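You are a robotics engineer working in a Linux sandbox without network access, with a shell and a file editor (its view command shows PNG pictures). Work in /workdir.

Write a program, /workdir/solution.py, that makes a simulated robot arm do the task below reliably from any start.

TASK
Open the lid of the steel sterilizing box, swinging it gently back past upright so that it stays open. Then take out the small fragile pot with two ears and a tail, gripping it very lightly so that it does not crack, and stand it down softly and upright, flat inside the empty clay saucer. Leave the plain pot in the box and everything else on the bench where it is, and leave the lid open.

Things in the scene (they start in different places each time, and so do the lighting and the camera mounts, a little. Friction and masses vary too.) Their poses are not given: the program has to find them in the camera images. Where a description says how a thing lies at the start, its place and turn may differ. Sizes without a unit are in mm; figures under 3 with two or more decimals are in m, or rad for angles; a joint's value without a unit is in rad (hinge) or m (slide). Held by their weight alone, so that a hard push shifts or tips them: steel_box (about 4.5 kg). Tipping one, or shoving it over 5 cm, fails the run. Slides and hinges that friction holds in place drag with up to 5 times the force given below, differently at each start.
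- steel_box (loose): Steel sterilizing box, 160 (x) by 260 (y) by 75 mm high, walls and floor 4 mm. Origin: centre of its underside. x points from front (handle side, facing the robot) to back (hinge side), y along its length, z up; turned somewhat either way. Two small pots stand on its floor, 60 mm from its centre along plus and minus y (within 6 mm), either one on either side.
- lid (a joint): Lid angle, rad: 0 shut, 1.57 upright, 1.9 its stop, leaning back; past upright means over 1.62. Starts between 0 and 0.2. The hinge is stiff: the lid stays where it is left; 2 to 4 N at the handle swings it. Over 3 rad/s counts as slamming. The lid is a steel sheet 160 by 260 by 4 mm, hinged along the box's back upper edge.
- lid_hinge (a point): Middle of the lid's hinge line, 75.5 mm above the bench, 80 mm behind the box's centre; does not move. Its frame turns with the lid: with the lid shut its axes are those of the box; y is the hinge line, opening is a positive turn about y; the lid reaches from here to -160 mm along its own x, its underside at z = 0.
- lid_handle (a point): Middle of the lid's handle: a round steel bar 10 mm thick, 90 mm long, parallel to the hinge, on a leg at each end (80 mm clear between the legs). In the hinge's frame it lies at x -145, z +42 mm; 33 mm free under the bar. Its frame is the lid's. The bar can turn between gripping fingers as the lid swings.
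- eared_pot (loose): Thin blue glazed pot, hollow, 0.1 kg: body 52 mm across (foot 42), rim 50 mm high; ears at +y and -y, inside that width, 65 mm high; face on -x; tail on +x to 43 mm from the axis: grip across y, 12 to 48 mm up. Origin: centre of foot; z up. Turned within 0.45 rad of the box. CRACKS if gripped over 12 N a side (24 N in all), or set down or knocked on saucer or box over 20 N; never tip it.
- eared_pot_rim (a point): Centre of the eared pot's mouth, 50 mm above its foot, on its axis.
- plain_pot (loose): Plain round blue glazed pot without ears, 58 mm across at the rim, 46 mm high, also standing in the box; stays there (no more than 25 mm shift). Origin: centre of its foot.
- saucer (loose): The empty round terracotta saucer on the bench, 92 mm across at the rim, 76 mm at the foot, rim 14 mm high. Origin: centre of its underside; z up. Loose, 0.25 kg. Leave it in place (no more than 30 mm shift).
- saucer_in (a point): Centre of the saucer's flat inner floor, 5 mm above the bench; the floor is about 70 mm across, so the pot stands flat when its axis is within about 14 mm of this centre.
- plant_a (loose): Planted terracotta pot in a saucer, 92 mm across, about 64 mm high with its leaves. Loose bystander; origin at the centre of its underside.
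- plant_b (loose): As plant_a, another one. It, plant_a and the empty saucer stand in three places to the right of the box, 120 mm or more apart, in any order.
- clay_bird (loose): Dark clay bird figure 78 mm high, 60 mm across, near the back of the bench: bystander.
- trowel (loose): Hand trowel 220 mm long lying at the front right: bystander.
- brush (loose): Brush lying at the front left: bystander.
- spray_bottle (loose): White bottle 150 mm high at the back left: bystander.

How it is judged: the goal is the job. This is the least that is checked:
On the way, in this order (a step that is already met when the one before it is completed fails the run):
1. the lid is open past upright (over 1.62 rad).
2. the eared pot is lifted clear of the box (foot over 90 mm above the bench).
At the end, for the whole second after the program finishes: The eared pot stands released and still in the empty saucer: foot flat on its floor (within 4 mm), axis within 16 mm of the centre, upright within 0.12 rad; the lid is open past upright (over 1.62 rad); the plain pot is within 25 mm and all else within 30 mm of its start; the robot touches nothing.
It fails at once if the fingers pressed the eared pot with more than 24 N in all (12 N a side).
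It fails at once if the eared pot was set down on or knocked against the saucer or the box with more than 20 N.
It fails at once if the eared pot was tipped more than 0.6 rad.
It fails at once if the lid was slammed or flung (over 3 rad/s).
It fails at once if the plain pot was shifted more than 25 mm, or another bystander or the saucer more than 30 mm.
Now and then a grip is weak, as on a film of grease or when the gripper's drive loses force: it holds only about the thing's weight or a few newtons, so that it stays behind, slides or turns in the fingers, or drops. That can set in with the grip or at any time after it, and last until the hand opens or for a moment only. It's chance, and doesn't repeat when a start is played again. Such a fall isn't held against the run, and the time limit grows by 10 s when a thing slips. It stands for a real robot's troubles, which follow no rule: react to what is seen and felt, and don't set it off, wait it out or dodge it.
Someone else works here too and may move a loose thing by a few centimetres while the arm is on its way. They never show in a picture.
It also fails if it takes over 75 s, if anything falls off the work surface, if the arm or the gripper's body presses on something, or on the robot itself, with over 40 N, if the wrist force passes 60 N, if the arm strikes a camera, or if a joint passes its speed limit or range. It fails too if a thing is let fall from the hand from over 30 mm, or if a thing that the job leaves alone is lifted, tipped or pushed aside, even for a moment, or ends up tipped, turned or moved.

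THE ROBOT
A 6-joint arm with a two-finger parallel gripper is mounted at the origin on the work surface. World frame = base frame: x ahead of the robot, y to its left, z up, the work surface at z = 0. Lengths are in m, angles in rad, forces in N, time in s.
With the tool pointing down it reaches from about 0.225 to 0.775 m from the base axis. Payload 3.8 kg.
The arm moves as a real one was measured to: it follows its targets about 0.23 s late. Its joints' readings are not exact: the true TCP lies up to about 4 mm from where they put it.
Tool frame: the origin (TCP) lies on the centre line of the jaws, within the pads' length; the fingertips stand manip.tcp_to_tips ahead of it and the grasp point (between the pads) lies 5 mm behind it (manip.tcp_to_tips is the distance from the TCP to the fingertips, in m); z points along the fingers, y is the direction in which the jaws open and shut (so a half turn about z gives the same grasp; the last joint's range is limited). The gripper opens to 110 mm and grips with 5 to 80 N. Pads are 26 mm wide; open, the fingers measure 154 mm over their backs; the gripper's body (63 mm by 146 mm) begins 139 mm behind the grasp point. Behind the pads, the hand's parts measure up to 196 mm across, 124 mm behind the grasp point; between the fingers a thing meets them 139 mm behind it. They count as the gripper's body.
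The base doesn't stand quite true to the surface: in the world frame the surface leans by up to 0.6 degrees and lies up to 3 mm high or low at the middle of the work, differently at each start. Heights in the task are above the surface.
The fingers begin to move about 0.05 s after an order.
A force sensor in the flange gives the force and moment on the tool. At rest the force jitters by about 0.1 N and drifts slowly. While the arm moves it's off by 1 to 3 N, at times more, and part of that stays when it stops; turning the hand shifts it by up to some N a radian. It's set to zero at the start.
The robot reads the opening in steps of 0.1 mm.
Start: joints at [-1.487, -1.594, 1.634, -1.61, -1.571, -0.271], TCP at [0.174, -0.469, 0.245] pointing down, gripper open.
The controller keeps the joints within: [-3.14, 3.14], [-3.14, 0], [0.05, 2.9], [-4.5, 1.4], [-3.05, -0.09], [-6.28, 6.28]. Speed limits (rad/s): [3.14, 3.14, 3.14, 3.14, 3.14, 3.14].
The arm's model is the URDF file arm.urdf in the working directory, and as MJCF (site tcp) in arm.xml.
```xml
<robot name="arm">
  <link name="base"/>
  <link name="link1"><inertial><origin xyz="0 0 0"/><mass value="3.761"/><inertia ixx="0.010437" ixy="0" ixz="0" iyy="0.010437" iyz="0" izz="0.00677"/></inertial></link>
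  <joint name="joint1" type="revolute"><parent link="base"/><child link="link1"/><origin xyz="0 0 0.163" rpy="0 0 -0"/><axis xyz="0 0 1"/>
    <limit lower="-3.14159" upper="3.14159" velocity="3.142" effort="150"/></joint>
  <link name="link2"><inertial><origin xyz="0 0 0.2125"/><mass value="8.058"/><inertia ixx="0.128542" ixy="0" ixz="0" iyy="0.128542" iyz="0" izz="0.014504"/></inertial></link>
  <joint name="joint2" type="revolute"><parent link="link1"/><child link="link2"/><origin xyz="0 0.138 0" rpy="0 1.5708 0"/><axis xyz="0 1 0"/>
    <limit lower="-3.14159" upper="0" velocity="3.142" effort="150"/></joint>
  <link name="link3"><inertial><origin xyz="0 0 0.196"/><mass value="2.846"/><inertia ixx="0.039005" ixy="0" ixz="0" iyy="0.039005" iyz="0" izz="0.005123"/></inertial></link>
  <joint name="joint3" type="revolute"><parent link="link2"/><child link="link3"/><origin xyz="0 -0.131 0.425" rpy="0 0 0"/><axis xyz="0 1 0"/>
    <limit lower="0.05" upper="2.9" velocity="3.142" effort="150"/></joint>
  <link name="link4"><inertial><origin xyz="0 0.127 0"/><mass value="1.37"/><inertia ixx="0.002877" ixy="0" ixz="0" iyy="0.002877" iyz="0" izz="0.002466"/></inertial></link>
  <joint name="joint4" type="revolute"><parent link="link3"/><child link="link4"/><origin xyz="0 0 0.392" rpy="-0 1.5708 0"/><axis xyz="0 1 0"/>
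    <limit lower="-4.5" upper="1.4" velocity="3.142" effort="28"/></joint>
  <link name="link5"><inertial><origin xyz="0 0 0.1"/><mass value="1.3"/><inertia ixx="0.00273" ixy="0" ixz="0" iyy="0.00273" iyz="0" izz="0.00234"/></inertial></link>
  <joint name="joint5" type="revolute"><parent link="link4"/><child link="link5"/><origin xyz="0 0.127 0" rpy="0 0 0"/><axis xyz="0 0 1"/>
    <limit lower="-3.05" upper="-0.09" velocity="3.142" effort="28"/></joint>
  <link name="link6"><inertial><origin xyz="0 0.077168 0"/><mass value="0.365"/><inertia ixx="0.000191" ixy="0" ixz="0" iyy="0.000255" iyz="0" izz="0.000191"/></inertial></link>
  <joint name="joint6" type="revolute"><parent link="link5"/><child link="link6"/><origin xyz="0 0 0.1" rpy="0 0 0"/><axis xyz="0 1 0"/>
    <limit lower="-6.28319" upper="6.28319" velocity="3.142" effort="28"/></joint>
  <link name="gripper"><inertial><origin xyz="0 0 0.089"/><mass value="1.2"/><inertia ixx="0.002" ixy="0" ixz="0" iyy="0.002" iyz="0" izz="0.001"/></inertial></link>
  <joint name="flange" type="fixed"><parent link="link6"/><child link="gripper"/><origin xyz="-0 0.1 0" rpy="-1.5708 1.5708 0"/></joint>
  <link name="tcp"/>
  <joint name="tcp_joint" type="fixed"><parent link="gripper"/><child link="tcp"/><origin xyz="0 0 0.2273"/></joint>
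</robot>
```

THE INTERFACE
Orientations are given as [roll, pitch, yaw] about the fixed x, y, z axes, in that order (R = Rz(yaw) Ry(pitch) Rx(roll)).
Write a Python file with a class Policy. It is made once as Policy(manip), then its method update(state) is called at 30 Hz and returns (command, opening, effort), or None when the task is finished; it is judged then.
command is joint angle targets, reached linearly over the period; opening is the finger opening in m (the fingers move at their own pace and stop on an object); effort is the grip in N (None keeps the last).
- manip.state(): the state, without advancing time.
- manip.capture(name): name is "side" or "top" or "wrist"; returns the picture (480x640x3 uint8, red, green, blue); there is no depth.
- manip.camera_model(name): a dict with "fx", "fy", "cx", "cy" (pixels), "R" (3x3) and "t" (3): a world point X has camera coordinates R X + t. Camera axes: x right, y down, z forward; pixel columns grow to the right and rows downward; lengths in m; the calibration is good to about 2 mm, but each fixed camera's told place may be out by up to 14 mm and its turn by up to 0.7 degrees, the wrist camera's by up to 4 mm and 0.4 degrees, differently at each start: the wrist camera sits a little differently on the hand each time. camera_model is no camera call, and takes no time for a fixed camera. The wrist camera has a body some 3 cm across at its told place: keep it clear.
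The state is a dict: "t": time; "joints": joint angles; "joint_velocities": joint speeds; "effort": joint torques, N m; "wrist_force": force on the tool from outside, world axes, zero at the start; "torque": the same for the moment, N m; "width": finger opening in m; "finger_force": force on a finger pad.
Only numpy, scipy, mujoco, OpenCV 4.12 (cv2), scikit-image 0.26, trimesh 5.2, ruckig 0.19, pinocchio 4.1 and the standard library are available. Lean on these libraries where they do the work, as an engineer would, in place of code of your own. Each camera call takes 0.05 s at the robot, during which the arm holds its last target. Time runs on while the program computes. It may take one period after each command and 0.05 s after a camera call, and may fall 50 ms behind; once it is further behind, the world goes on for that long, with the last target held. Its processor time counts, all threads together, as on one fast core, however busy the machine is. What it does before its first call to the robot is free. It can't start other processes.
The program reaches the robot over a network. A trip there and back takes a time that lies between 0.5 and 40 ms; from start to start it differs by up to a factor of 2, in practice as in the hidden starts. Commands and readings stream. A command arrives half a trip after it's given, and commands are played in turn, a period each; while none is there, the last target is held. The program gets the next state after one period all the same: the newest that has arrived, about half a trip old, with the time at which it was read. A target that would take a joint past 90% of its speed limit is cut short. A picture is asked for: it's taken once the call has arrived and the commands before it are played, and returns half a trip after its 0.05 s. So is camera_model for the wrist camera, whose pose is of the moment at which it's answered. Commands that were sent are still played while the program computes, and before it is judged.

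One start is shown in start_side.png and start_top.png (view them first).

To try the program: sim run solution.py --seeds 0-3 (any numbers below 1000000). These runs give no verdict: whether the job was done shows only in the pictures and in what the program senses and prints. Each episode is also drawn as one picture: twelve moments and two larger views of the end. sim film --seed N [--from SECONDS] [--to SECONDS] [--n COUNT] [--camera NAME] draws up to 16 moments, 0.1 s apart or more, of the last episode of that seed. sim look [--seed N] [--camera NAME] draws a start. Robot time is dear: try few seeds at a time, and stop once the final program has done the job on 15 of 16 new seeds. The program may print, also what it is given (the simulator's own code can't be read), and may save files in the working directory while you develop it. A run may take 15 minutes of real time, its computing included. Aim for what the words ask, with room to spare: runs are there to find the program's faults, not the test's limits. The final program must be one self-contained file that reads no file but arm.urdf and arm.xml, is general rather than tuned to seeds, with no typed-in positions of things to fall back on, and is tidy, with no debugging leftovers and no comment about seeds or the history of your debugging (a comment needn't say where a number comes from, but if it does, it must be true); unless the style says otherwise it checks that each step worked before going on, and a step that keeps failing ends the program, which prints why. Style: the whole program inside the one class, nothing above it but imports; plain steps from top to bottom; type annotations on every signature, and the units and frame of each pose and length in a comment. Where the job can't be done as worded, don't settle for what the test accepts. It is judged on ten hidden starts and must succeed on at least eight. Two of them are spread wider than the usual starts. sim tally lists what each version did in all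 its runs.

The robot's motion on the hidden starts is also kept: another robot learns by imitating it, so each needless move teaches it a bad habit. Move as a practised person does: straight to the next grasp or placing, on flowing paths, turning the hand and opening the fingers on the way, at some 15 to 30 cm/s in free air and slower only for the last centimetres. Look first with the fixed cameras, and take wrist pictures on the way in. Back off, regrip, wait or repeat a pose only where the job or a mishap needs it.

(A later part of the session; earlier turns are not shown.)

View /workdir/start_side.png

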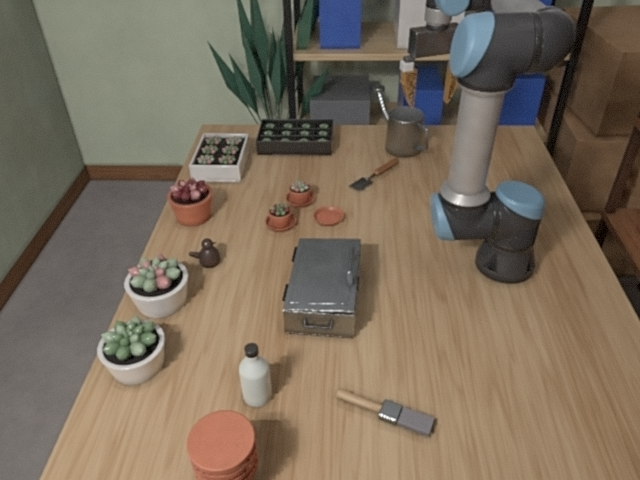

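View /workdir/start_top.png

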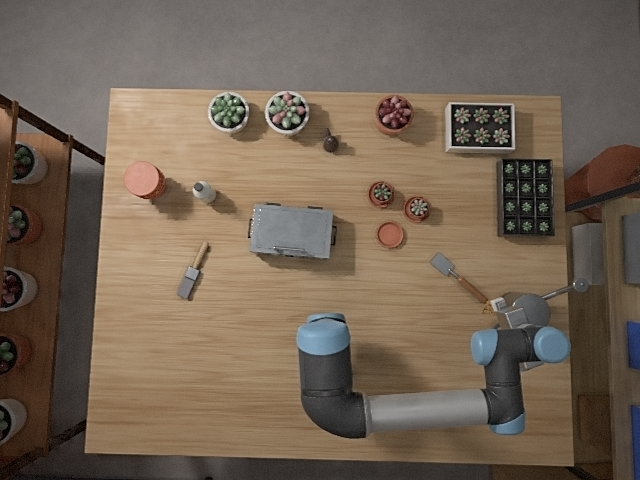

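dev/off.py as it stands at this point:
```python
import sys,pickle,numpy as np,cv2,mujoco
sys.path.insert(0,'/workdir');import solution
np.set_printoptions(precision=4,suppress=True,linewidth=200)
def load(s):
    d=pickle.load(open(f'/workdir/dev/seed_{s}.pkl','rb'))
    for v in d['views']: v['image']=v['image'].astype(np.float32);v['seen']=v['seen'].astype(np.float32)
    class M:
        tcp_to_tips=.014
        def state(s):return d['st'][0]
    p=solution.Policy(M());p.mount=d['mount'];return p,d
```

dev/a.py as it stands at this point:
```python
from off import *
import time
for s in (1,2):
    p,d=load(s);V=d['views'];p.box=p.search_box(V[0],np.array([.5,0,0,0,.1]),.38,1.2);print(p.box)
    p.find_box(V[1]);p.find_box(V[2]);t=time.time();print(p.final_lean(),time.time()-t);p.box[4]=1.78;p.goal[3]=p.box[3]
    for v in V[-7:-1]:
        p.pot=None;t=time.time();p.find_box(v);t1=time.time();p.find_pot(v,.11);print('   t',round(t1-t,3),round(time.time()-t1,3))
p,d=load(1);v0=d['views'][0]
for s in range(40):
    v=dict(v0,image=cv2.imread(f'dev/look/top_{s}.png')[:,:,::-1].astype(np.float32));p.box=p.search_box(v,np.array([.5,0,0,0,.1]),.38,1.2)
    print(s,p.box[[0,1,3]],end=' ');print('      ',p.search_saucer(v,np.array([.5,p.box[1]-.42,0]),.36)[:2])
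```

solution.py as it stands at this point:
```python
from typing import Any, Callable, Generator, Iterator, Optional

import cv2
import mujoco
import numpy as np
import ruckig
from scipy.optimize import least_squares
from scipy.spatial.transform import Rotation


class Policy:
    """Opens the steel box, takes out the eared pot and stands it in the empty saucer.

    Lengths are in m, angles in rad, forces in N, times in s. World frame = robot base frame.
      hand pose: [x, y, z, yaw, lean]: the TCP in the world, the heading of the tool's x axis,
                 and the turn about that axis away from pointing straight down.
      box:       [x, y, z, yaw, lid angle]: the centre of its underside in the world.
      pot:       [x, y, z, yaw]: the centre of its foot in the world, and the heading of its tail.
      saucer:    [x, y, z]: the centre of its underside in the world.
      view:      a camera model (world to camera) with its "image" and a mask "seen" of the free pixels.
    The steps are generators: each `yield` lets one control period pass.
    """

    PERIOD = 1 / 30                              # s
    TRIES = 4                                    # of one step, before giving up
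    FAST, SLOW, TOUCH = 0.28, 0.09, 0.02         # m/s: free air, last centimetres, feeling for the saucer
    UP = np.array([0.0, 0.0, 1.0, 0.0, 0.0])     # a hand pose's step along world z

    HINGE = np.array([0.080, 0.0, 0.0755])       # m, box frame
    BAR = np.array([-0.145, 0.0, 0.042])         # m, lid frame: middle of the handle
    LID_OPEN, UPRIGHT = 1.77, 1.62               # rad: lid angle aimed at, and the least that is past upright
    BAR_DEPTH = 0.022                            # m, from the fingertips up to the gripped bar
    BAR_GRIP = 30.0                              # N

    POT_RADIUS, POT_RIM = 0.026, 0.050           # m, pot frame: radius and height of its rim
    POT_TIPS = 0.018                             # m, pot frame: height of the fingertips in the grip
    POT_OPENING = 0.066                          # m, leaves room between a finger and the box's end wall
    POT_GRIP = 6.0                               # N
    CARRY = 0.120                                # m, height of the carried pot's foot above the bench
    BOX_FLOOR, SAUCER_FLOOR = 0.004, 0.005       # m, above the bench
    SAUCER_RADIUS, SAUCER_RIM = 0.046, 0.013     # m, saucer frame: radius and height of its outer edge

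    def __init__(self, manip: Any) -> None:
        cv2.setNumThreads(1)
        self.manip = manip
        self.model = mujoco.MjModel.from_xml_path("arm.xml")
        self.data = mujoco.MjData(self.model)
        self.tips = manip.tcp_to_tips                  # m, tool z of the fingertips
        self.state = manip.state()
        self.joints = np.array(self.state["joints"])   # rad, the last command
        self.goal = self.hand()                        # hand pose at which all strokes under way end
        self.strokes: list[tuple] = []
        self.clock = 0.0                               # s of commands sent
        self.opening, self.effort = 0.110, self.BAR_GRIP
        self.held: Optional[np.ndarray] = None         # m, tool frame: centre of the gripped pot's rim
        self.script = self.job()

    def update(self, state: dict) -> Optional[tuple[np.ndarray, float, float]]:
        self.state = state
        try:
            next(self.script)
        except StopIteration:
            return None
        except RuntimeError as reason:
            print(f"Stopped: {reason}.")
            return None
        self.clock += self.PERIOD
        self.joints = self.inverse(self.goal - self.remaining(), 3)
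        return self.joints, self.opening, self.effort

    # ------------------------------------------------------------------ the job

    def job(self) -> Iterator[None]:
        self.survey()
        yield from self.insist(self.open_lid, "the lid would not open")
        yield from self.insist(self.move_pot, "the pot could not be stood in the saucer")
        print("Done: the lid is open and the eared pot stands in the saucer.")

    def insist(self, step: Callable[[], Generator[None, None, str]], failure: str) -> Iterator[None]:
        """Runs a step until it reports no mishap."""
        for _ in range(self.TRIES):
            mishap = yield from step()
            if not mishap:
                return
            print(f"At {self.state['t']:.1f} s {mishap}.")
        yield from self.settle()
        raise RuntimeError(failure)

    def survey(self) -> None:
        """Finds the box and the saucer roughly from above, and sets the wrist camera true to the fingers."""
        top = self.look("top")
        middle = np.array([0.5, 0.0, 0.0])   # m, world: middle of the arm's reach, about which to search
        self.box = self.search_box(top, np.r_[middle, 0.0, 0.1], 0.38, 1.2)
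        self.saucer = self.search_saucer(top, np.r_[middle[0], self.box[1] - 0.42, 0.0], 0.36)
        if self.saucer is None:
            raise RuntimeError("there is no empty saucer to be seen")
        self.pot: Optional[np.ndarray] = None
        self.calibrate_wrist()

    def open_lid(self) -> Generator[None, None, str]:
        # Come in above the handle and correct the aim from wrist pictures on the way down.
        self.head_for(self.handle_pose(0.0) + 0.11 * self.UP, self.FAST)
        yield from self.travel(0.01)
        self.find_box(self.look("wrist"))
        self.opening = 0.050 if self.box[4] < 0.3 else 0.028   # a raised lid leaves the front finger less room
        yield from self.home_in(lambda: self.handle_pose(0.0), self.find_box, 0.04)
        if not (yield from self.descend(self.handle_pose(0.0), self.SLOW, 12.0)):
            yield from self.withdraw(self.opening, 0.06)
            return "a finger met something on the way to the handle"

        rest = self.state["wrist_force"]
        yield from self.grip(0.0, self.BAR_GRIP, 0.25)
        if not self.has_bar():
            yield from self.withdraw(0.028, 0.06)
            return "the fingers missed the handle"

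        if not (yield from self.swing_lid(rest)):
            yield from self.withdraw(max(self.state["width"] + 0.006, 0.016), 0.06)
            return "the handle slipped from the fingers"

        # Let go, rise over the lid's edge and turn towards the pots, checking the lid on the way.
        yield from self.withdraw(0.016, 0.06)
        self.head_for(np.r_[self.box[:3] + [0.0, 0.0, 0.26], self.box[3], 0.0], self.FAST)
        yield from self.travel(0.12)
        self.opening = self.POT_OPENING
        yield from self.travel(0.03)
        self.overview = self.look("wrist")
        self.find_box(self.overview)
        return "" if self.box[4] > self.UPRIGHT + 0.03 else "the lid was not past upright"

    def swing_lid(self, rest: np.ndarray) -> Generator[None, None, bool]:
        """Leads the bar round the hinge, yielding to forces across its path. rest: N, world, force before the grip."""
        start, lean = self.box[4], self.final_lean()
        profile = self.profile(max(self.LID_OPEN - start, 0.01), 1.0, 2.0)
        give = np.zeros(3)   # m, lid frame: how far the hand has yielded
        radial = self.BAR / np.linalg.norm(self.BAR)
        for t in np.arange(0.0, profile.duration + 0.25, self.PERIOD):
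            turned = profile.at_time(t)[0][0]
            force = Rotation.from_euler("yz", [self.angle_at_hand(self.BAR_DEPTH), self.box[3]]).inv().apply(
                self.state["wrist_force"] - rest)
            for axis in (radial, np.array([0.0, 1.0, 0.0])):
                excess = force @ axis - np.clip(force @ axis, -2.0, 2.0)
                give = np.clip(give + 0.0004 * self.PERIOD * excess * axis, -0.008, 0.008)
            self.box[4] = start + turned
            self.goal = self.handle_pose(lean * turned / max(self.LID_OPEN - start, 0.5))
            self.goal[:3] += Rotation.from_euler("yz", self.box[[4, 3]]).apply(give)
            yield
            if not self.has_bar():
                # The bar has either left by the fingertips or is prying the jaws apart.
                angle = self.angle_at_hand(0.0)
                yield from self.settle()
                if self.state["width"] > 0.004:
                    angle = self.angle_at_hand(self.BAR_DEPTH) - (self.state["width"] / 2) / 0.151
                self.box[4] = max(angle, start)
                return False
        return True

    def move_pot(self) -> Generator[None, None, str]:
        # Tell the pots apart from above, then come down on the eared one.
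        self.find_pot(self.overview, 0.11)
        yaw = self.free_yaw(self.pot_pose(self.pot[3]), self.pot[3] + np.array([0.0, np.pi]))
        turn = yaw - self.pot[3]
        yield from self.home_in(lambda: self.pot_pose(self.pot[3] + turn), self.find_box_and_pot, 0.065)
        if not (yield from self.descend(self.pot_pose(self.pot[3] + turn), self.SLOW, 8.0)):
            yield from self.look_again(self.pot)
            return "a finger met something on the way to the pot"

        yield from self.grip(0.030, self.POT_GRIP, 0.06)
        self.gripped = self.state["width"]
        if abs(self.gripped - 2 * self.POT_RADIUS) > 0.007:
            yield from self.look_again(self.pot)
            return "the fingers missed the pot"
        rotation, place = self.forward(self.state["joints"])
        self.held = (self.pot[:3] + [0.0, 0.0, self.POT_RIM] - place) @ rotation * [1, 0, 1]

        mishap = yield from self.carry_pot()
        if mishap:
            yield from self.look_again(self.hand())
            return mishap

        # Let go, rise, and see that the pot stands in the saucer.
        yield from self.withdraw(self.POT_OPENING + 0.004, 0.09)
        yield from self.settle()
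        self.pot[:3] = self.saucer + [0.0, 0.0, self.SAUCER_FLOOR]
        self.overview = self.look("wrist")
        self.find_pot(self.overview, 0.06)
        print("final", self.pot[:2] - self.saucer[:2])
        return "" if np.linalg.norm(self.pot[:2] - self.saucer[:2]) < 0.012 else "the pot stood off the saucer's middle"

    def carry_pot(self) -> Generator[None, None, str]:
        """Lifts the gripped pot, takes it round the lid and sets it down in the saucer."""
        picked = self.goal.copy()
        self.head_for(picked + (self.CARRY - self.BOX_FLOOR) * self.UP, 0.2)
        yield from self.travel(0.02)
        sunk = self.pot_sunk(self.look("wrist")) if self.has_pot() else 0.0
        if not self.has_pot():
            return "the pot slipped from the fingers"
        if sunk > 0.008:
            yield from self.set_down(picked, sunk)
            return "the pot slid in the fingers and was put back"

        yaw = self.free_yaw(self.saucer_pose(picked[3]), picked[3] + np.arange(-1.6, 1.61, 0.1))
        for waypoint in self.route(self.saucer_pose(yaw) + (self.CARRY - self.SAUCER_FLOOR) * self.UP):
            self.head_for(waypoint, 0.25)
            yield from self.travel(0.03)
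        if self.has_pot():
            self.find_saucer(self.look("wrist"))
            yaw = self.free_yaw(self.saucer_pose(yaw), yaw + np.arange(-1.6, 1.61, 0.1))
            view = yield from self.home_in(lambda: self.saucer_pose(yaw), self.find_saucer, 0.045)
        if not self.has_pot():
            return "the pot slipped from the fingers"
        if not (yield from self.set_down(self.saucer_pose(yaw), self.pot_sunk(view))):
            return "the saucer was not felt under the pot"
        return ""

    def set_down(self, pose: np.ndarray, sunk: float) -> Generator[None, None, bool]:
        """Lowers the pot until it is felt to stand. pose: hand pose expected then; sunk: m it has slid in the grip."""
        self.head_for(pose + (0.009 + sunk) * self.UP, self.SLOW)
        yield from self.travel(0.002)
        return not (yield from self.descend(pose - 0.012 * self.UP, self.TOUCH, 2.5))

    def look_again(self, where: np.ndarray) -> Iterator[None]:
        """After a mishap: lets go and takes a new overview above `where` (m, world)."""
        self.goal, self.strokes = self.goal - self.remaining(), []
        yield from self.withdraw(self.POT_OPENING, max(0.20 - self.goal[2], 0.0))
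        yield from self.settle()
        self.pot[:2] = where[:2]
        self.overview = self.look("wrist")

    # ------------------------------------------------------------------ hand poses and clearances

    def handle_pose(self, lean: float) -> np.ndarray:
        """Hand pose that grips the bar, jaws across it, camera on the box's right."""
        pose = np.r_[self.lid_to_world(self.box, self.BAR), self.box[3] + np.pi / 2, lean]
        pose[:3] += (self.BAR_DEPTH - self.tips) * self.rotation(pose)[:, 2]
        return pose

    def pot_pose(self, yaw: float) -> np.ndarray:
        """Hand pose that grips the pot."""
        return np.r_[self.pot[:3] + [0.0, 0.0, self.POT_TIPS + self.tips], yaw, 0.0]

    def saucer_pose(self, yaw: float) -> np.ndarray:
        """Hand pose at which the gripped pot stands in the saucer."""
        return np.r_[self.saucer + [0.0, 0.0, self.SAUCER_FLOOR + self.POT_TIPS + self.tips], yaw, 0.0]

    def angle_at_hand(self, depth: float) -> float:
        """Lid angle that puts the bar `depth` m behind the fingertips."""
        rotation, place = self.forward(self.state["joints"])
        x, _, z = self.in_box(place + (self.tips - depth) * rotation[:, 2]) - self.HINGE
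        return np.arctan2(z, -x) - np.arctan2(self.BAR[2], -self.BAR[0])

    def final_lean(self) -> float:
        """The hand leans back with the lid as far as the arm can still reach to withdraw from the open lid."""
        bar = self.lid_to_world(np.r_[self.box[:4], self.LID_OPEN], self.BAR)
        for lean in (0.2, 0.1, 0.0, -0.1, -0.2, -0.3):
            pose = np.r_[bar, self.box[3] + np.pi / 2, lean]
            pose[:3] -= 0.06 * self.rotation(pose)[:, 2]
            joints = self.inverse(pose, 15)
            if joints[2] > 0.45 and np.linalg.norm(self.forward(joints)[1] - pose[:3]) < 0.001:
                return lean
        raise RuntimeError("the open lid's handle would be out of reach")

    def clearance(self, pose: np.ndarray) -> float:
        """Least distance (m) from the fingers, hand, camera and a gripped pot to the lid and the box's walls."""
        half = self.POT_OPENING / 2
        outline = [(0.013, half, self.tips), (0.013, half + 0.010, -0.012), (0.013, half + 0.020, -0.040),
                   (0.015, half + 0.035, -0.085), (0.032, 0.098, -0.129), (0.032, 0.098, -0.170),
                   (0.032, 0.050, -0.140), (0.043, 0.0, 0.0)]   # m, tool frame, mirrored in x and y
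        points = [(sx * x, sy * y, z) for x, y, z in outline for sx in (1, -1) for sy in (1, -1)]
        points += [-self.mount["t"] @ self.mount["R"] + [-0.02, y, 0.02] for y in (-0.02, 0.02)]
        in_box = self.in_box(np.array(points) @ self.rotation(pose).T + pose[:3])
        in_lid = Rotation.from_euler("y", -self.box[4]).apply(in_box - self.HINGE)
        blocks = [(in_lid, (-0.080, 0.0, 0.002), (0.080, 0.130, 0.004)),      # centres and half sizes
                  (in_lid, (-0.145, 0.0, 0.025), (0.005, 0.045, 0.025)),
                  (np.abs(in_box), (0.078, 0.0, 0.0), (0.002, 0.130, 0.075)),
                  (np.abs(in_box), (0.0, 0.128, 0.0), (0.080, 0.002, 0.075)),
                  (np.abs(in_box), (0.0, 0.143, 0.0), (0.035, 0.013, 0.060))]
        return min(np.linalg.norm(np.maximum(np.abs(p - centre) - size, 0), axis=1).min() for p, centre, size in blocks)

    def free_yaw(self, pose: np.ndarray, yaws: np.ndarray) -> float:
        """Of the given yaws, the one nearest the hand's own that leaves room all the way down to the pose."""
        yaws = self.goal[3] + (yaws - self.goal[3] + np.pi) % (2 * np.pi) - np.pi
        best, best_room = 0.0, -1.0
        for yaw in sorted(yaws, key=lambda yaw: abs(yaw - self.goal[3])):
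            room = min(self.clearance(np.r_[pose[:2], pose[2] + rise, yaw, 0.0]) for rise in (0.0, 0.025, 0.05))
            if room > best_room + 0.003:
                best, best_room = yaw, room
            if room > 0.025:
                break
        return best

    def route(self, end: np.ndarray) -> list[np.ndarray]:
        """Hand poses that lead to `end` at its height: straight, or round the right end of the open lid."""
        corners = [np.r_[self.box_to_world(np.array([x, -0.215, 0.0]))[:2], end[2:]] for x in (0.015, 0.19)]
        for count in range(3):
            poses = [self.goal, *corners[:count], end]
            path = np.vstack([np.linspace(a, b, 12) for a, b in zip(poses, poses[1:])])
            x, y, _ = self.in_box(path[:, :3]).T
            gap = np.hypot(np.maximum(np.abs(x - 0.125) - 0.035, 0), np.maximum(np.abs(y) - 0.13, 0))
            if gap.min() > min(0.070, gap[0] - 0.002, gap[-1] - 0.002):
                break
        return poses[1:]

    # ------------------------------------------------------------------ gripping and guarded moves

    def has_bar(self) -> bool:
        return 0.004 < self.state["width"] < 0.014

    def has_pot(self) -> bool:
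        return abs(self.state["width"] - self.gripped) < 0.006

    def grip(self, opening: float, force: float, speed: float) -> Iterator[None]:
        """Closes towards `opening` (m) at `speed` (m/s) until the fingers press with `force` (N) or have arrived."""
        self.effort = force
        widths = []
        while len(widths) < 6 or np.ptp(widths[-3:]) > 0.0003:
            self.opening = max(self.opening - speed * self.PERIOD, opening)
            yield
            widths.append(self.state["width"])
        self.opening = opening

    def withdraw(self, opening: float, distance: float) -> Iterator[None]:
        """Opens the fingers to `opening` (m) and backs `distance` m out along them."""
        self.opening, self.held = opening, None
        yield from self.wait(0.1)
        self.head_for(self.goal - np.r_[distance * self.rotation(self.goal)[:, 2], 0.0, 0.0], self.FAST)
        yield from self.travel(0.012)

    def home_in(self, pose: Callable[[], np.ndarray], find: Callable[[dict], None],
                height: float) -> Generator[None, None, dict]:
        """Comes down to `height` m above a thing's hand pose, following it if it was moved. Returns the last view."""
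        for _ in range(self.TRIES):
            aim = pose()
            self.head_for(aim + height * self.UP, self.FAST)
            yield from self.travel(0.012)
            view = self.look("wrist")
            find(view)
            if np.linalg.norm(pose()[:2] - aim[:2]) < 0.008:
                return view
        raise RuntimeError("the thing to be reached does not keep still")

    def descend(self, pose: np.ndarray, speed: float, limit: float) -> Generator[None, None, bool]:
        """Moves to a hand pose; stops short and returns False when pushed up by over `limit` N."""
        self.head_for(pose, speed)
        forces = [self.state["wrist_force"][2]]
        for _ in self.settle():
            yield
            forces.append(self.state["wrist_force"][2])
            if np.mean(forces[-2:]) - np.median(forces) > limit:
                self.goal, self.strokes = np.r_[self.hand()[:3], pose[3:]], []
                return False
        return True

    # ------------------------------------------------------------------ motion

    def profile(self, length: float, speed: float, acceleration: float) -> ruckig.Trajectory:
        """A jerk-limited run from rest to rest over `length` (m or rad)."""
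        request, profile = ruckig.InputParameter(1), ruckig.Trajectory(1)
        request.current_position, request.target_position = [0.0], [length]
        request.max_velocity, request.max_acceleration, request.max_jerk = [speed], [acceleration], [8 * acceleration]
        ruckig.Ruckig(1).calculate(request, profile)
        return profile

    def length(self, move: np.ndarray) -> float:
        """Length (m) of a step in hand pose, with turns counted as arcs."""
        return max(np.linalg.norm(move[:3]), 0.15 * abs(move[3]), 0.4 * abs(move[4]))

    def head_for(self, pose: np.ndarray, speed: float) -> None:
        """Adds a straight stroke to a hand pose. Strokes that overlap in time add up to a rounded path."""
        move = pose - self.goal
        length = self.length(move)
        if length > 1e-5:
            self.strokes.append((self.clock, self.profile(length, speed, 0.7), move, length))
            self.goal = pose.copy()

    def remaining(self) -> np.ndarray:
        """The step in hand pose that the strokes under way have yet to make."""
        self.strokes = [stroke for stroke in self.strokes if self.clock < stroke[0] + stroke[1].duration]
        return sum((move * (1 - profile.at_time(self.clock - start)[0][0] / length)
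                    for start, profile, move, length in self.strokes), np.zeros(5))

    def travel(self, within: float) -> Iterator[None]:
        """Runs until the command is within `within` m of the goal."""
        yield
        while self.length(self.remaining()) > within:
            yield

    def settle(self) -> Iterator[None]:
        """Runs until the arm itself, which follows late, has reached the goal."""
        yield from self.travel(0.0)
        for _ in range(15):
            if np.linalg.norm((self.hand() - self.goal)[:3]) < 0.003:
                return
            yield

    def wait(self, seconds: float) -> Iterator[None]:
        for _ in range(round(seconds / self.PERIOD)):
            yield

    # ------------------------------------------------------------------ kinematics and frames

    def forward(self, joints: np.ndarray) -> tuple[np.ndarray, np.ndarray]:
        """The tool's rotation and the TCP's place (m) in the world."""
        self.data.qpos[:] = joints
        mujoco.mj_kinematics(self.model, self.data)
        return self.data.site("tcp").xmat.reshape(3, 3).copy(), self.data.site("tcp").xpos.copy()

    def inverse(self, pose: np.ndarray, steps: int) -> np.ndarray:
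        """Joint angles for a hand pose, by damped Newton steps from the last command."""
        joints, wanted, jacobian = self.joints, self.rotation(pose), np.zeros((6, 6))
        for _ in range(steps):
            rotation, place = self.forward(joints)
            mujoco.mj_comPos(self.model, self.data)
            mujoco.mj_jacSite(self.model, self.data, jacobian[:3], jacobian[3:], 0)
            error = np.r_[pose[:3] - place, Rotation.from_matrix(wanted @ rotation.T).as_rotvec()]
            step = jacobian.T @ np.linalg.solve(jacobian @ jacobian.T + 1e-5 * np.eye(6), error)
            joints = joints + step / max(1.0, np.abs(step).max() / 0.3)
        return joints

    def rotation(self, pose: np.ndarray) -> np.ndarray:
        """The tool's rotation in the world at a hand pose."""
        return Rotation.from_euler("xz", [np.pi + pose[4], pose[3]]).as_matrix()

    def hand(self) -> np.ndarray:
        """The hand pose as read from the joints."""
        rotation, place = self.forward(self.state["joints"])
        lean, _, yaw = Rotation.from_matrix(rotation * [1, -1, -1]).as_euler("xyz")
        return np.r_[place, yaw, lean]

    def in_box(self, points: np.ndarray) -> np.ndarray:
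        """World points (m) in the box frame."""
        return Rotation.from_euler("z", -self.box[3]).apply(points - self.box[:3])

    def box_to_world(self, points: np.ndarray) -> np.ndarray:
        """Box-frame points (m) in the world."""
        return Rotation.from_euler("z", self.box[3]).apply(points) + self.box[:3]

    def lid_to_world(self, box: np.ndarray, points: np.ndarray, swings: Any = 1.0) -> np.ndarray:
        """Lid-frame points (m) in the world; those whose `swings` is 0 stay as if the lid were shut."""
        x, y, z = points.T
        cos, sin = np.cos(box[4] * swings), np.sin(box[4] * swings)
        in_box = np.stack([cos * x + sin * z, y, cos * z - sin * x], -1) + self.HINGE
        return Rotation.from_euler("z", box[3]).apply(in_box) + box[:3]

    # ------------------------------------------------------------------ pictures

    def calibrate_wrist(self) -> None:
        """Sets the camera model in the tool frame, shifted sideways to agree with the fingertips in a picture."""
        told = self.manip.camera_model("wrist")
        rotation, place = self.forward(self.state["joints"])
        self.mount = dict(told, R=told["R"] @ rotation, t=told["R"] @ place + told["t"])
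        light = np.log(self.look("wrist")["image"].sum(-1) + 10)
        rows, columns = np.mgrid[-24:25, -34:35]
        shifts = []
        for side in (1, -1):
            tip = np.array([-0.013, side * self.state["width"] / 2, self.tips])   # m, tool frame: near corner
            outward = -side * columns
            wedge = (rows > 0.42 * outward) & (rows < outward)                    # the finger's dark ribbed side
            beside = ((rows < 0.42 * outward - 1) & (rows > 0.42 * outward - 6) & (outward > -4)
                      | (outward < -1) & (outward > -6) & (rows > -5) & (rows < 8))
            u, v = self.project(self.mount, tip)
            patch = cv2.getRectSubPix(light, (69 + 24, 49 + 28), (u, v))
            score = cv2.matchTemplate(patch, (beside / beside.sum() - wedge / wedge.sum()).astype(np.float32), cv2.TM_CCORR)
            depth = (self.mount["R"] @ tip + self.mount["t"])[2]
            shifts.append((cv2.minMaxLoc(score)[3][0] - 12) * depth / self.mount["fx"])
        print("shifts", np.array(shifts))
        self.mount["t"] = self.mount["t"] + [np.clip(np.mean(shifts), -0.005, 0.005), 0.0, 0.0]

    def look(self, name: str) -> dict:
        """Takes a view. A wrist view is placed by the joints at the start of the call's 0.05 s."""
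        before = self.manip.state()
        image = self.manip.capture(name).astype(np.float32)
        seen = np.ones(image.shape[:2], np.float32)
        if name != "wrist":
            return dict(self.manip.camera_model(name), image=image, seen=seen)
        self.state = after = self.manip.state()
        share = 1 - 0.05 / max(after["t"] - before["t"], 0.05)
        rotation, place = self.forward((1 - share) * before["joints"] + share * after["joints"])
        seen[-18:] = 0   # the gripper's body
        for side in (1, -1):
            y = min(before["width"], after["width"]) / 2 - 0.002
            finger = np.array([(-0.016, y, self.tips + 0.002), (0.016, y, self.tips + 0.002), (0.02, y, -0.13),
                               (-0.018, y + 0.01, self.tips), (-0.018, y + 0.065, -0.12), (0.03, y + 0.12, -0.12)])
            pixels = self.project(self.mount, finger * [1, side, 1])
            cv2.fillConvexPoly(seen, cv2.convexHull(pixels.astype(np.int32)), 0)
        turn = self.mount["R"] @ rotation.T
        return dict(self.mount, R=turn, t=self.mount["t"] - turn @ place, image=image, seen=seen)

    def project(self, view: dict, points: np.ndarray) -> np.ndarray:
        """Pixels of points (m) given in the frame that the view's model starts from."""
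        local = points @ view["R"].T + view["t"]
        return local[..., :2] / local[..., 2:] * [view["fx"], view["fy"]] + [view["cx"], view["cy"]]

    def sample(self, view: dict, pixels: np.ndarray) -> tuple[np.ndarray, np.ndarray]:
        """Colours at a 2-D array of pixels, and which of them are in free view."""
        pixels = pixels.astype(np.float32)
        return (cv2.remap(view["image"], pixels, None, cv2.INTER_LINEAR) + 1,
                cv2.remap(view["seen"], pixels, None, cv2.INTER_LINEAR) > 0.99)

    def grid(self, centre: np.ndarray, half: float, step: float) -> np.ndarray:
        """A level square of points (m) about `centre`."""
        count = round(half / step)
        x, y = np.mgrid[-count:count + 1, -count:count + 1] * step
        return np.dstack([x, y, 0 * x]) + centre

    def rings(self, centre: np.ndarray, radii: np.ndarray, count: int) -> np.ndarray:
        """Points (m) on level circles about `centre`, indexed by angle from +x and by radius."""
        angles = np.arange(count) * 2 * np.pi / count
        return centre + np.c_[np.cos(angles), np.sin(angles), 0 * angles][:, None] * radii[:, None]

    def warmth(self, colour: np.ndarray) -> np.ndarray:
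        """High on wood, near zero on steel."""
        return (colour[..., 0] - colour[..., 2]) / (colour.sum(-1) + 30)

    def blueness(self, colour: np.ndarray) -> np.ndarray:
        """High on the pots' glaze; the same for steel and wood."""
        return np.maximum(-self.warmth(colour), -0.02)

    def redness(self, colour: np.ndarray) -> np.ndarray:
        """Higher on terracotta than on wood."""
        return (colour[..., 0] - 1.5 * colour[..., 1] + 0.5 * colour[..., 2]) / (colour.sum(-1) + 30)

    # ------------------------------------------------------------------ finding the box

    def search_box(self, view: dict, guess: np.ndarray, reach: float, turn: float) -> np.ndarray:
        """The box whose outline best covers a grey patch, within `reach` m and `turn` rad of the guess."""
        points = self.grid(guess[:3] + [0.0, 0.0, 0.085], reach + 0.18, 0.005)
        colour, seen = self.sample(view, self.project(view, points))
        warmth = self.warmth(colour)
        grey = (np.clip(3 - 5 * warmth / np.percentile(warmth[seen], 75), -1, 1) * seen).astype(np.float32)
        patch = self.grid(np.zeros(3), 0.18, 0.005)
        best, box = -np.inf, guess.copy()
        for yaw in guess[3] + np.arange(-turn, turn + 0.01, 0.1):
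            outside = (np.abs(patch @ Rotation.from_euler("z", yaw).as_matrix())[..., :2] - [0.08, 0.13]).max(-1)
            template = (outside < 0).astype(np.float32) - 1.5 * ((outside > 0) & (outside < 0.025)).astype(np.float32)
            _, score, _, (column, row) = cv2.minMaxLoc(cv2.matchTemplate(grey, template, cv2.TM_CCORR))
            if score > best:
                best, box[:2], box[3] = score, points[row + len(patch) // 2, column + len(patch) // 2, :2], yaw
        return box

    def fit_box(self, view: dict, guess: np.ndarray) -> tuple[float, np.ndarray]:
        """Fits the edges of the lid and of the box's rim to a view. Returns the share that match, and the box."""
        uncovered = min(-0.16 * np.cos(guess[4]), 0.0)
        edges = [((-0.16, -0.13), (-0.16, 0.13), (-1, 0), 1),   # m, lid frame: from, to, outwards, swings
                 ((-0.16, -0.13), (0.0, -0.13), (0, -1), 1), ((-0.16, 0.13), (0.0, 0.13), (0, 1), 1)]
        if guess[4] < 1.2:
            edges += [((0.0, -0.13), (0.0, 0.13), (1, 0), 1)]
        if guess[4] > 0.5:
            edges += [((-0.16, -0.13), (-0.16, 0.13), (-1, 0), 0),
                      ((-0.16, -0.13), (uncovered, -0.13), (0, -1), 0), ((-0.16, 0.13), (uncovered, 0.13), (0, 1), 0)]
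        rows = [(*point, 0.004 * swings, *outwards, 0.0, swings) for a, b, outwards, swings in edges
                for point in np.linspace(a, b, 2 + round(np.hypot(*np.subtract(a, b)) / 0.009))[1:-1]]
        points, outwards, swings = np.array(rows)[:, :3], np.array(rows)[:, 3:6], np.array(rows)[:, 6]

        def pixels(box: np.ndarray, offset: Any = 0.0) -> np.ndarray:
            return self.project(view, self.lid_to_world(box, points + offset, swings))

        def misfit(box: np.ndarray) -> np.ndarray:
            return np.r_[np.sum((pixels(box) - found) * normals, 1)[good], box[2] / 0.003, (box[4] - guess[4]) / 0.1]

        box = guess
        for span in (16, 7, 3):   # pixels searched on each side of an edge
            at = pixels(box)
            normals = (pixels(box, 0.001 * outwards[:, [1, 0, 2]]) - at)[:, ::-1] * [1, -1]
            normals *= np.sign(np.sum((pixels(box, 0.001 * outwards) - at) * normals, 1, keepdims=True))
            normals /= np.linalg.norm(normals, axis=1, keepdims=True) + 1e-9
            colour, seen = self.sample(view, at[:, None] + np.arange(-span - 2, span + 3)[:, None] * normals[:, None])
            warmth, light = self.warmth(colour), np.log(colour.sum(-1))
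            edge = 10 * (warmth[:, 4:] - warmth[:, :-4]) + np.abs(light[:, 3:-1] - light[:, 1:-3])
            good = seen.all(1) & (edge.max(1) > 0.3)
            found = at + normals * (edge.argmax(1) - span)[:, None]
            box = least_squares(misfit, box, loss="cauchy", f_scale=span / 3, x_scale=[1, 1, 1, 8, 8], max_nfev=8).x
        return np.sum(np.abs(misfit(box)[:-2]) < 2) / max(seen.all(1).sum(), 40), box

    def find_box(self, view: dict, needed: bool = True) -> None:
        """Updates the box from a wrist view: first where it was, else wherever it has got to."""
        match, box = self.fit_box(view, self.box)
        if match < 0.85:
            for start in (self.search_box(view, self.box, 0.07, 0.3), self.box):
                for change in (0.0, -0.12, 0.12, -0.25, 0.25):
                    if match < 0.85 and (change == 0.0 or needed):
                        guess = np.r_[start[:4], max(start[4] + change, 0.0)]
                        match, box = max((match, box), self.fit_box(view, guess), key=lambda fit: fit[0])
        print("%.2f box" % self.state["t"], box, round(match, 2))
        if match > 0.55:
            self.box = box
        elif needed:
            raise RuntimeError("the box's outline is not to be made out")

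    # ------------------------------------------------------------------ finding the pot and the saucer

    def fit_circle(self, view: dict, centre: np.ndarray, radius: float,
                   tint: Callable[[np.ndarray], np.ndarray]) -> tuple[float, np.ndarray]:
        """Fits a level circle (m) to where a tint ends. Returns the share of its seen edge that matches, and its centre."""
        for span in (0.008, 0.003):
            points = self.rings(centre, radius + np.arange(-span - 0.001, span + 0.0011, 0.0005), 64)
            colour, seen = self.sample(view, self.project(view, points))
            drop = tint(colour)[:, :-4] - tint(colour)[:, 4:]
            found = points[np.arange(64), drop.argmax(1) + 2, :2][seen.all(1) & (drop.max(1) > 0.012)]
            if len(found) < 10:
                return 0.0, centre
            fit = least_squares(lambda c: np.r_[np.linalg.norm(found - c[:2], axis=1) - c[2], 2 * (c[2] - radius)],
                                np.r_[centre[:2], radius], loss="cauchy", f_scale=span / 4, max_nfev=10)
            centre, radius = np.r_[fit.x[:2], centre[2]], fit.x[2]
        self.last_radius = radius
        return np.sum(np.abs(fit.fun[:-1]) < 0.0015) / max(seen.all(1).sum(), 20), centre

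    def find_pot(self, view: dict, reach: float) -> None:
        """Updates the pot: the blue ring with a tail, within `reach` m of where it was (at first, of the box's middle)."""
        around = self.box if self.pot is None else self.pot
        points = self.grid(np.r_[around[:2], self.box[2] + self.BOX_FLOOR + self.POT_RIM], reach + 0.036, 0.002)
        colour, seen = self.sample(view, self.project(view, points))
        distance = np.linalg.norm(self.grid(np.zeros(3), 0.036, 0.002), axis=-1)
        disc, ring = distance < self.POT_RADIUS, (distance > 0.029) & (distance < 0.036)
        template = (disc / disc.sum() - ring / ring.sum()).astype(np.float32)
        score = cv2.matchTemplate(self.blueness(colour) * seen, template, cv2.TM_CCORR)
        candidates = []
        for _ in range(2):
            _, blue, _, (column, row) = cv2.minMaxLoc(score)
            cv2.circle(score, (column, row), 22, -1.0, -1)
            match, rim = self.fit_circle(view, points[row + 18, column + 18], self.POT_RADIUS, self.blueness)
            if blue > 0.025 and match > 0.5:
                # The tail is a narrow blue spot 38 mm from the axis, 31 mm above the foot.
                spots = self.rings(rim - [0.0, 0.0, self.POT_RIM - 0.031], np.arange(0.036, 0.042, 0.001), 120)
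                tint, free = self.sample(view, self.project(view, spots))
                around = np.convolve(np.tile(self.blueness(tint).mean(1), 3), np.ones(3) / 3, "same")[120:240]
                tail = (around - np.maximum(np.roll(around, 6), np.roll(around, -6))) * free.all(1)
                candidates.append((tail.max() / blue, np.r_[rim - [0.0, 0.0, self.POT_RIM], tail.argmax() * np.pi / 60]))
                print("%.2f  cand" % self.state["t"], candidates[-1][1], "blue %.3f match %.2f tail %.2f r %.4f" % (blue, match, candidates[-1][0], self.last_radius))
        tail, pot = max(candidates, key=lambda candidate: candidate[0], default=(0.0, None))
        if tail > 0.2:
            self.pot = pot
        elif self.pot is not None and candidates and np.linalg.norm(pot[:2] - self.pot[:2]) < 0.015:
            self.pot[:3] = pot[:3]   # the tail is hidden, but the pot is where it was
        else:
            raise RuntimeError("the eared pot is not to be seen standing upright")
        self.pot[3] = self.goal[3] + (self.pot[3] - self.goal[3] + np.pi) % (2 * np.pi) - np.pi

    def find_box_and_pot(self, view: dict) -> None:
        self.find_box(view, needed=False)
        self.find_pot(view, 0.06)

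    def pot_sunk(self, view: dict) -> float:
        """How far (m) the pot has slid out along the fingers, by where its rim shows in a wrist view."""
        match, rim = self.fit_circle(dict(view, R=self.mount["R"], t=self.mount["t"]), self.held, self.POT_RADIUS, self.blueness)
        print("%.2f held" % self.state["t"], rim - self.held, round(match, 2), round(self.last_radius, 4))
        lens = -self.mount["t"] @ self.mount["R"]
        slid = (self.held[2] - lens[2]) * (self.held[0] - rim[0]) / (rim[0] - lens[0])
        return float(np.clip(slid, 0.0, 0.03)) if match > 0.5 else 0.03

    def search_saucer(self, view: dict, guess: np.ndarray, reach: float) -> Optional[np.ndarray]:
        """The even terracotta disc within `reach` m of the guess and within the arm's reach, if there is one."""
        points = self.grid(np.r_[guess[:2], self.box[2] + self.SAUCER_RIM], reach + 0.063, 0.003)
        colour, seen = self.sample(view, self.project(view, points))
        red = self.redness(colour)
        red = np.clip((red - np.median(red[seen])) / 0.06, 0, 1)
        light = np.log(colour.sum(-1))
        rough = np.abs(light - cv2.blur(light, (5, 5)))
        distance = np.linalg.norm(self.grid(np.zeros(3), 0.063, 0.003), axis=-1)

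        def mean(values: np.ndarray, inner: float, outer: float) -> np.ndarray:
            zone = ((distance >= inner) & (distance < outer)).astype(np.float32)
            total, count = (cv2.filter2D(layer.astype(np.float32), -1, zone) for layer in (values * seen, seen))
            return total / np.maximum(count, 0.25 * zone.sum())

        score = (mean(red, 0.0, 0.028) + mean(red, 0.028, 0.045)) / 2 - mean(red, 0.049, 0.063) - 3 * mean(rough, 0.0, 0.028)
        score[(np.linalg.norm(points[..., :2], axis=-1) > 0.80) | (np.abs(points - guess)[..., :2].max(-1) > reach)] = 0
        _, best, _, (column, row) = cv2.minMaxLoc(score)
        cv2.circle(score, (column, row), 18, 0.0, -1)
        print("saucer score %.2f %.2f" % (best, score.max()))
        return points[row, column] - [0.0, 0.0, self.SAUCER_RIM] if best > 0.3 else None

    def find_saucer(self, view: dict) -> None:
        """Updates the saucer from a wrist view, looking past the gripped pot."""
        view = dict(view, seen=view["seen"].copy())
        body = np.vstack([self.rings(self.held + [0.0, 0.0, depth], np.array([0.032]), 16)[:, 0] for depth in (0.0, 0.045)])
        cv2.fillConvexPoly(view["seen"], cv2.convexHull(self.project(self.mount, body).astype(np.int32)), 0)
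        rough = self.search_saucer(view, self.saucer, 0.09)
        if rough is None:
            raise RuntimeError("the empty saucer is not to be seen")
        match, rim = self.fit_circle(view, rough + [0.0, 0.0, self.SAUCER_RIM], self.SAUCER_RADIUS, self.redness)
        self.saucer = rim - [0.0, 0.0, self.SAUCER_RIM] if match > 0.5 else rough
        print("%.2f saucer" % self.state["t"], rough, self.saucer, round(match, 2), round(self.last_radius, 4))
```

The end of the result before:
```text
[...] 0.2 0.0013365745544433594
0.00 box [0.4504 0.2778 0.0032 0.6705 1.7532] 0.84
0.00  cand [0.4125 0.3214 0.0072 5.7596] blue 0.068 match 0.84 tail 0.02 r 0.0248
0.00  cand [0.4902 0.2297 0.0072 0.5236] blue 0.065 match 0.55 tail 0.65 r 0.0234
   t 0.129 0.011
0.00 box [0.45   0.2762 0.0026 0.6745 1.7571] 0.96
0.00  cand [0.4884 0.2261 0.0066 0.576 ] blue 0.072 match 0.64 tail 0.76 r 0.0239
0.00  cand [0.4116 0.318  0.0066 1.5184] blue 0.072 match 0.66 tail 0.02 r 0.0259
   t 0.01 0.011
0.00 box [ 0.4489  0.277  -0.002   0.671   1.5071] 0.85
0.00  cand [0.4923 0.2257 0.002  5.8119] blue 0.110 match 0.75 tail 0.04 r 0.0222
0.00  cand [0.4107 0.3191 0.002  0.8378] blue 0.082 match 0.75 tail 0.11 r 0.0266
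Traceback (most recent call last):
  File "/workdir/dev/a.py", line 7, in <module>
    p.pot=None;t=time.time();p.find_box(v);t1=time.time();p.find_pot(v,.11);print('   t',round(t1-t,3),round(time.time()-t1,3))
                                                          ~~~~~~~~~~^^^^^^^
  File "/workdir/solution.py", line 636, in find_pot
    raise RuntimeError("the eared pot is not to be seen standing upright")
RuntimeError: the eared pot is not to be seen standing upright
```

```bash
cd /workdir; wc -l solution.py; cat > dev/a.py <<'E'
from off import *
o=[]
for s in (1,2):
    p,d=load(s);V=d['views'][-7:-1];b=V[0]['vars']['box'];print(b)
    for side in(1,-1):
      r=[]
      for v in V:
        G=p.grid(np.array([0,side*.06,.054]),.06,.0004)@solution.Rotation.from_euler('z',b[3]).as_matrix().T+b[:3]
        c,_=p.sample(v,p.project(v,G));c=cv2.applyColorMap(np.clip((p.blueness(c)+.04)*255/.24,0,255).astype(np.uint8),cv2.COLORMAP_TURBO)
        r.append(c)
      o.append(np.hstack(r))
cv2.imwrite('dev/s.png',np.vstack(o))
E
python dev/a.py
```

View /workdir/dev/s.png

```text
683 solution.py
[0.4406 0.2779 0.0022 0.6728 1.78  ]
[ 0.6048  0.2083  0.0005 -0.2822  1.78  ]
```

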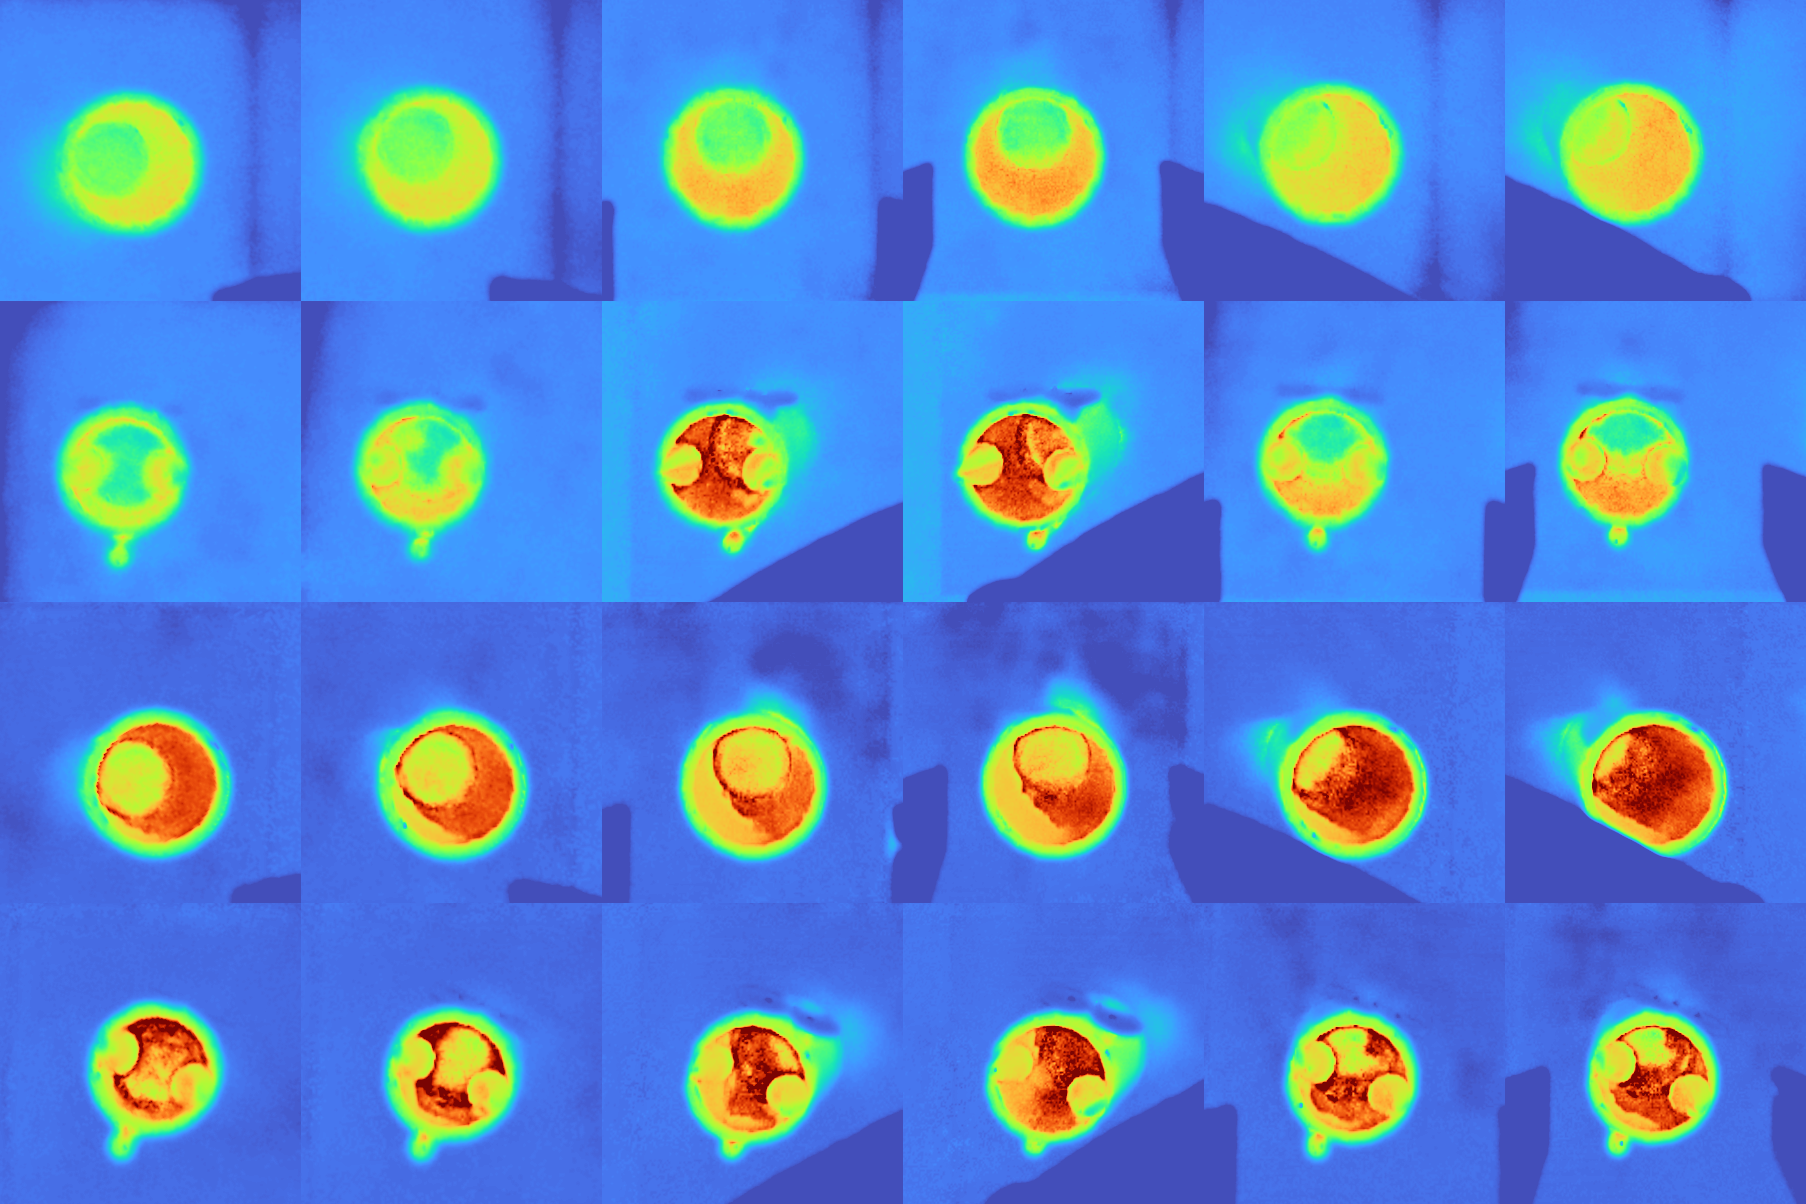

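```bash
cd /workdir; python - <<'E'
s=open('solution.py').read()
s=s.replace("""            drop = tint(colour)[:, :-4] - tint(colour)[:, 4:]
""","""            level = tint(colour)
            if not seen.all(1).any():
                return 0.0, centre
            level = np.minimum(level, np.median(level[seen.all(1), level.shape[1] // 2 - 4]))   # ignore deeper tints inside
            drop = level[:, :-4] - level[:, 4:]
""")
s=s.replace("""        if match > 0.55:
            self.box = box
""","""        if match > 0.55:
            self.box = box if needed else np.r_[box[:4], self.box[4]]
""")
s=s.replace("""        if match < 0.85:
            for start""","""        if match < 0.75:
            for start""").replace("if match < 0.85 and","if match < 0.75 and")
open('solution.py','w').write(s)
E
cat > dev/a.py <<'E'
from off import *
import time
for s in (1,2):
    p,d=load(s);V=d['views'];p.box=p.search_box(V[0],np.array([.5,0,0,0,.1]),.38,1.2);print(p.box)
    p.find_box(V[1]);p.find_box(V[2]);t=time.time();print(p.final_lean(),time.time()-t);p.box[4]=1.78;p.goal[3]=p.box[3];p.pot=None
    for i,v in enumerate(V[-7:-1]):
        t=time.time();p.find_box(v,i<2);t1=time.time();p.find_pot(v,.11);print('   t',round(t1-t,3),round(time.time()-t1,3))
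p,d=load(1);v0=d['views'][0]
for s in range(40):
    v=dict(v0,image=cv2.imread(f'dev/look/top_{s}.png')[:,:,::-1].astype(np.float32));p.box=p.search_box(v,np.array([.5,0,0,0,.1]),.38,1.2)
    print(s,p.box[[0,1,3]],end=' ');print('      ',p.search_saucer(v,np.array([.5,p.box[1]-.42,0]),.36))
E
python dev/a.py | awk '/saucer score/{printf "%s", $0; next}1'
```

```text
[0.425 0.29  0.    0.7   0.1  ]
0.00 box [ 0.4419  0.2786 -0.0005  0.6728  0.1407] 0.87
0.00 box [0.4406 0.2781 0.0018 0.6726 0.1744] 0.99
0.2 0.0013315677642822266
0.00 box [0.4504 0.2778 0.0032 0.6705 1.7532] 0.84
0.00  cand [0.4108 0.321  0.0072 5.8119] blue 0.068 match 0.67 tail 0.03 r 0.0269
0.00  cand [0.4907 0.2272 0.0072 0.576 ] blue 0.065 match 0.92 tail 0.73 r 0.0260
   t 0.012 0.011
0.00 box [0.45   0.2762 0.0026 0.6745 1.7571] 0.96
0.00  cand [0.4904 0.2253 0.0066 0.576 ] blue 0.072 match 0.89 tail 0.63 r 0.0259
0.00  cand [0.4112 0.3196 0.0066 1.2566] blue 0.071 match 0.84 tail 0.01 r 0.0286
   t 0.011 0.01
0.00 box [ 0.4488  0.2772 -0.0011  0.6716  1.7565] 0.81
0.00  cand [0.4914 0.2251 0.0029 5.9167] blue 0.109 match 0.96 tail 0.04 r 0.0263
0.00  cand [0.4109 0.3214 0.0029 0.733 ] blue 0.082 match 0.97 tail 0.05 r 0.0285
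Traceback (most recent call last):
  File "/workdir/dev/a.py", line 7, in <module>
    t=time.time();p.find_box(v,i<2);t1=time.time();p.find_pot(v,.11);print('   t',round(t1-t,3),round(time.time()-t1,3))
                                                   ~~~~~~~~~~^^^^^^^
  File "/workdir/solution.py", line 640, in find_pot
    raise RuntimeError("the eared pot is not to be seen standing upright")
RuntimeError: the eared pot is not to be seen standing upright
```

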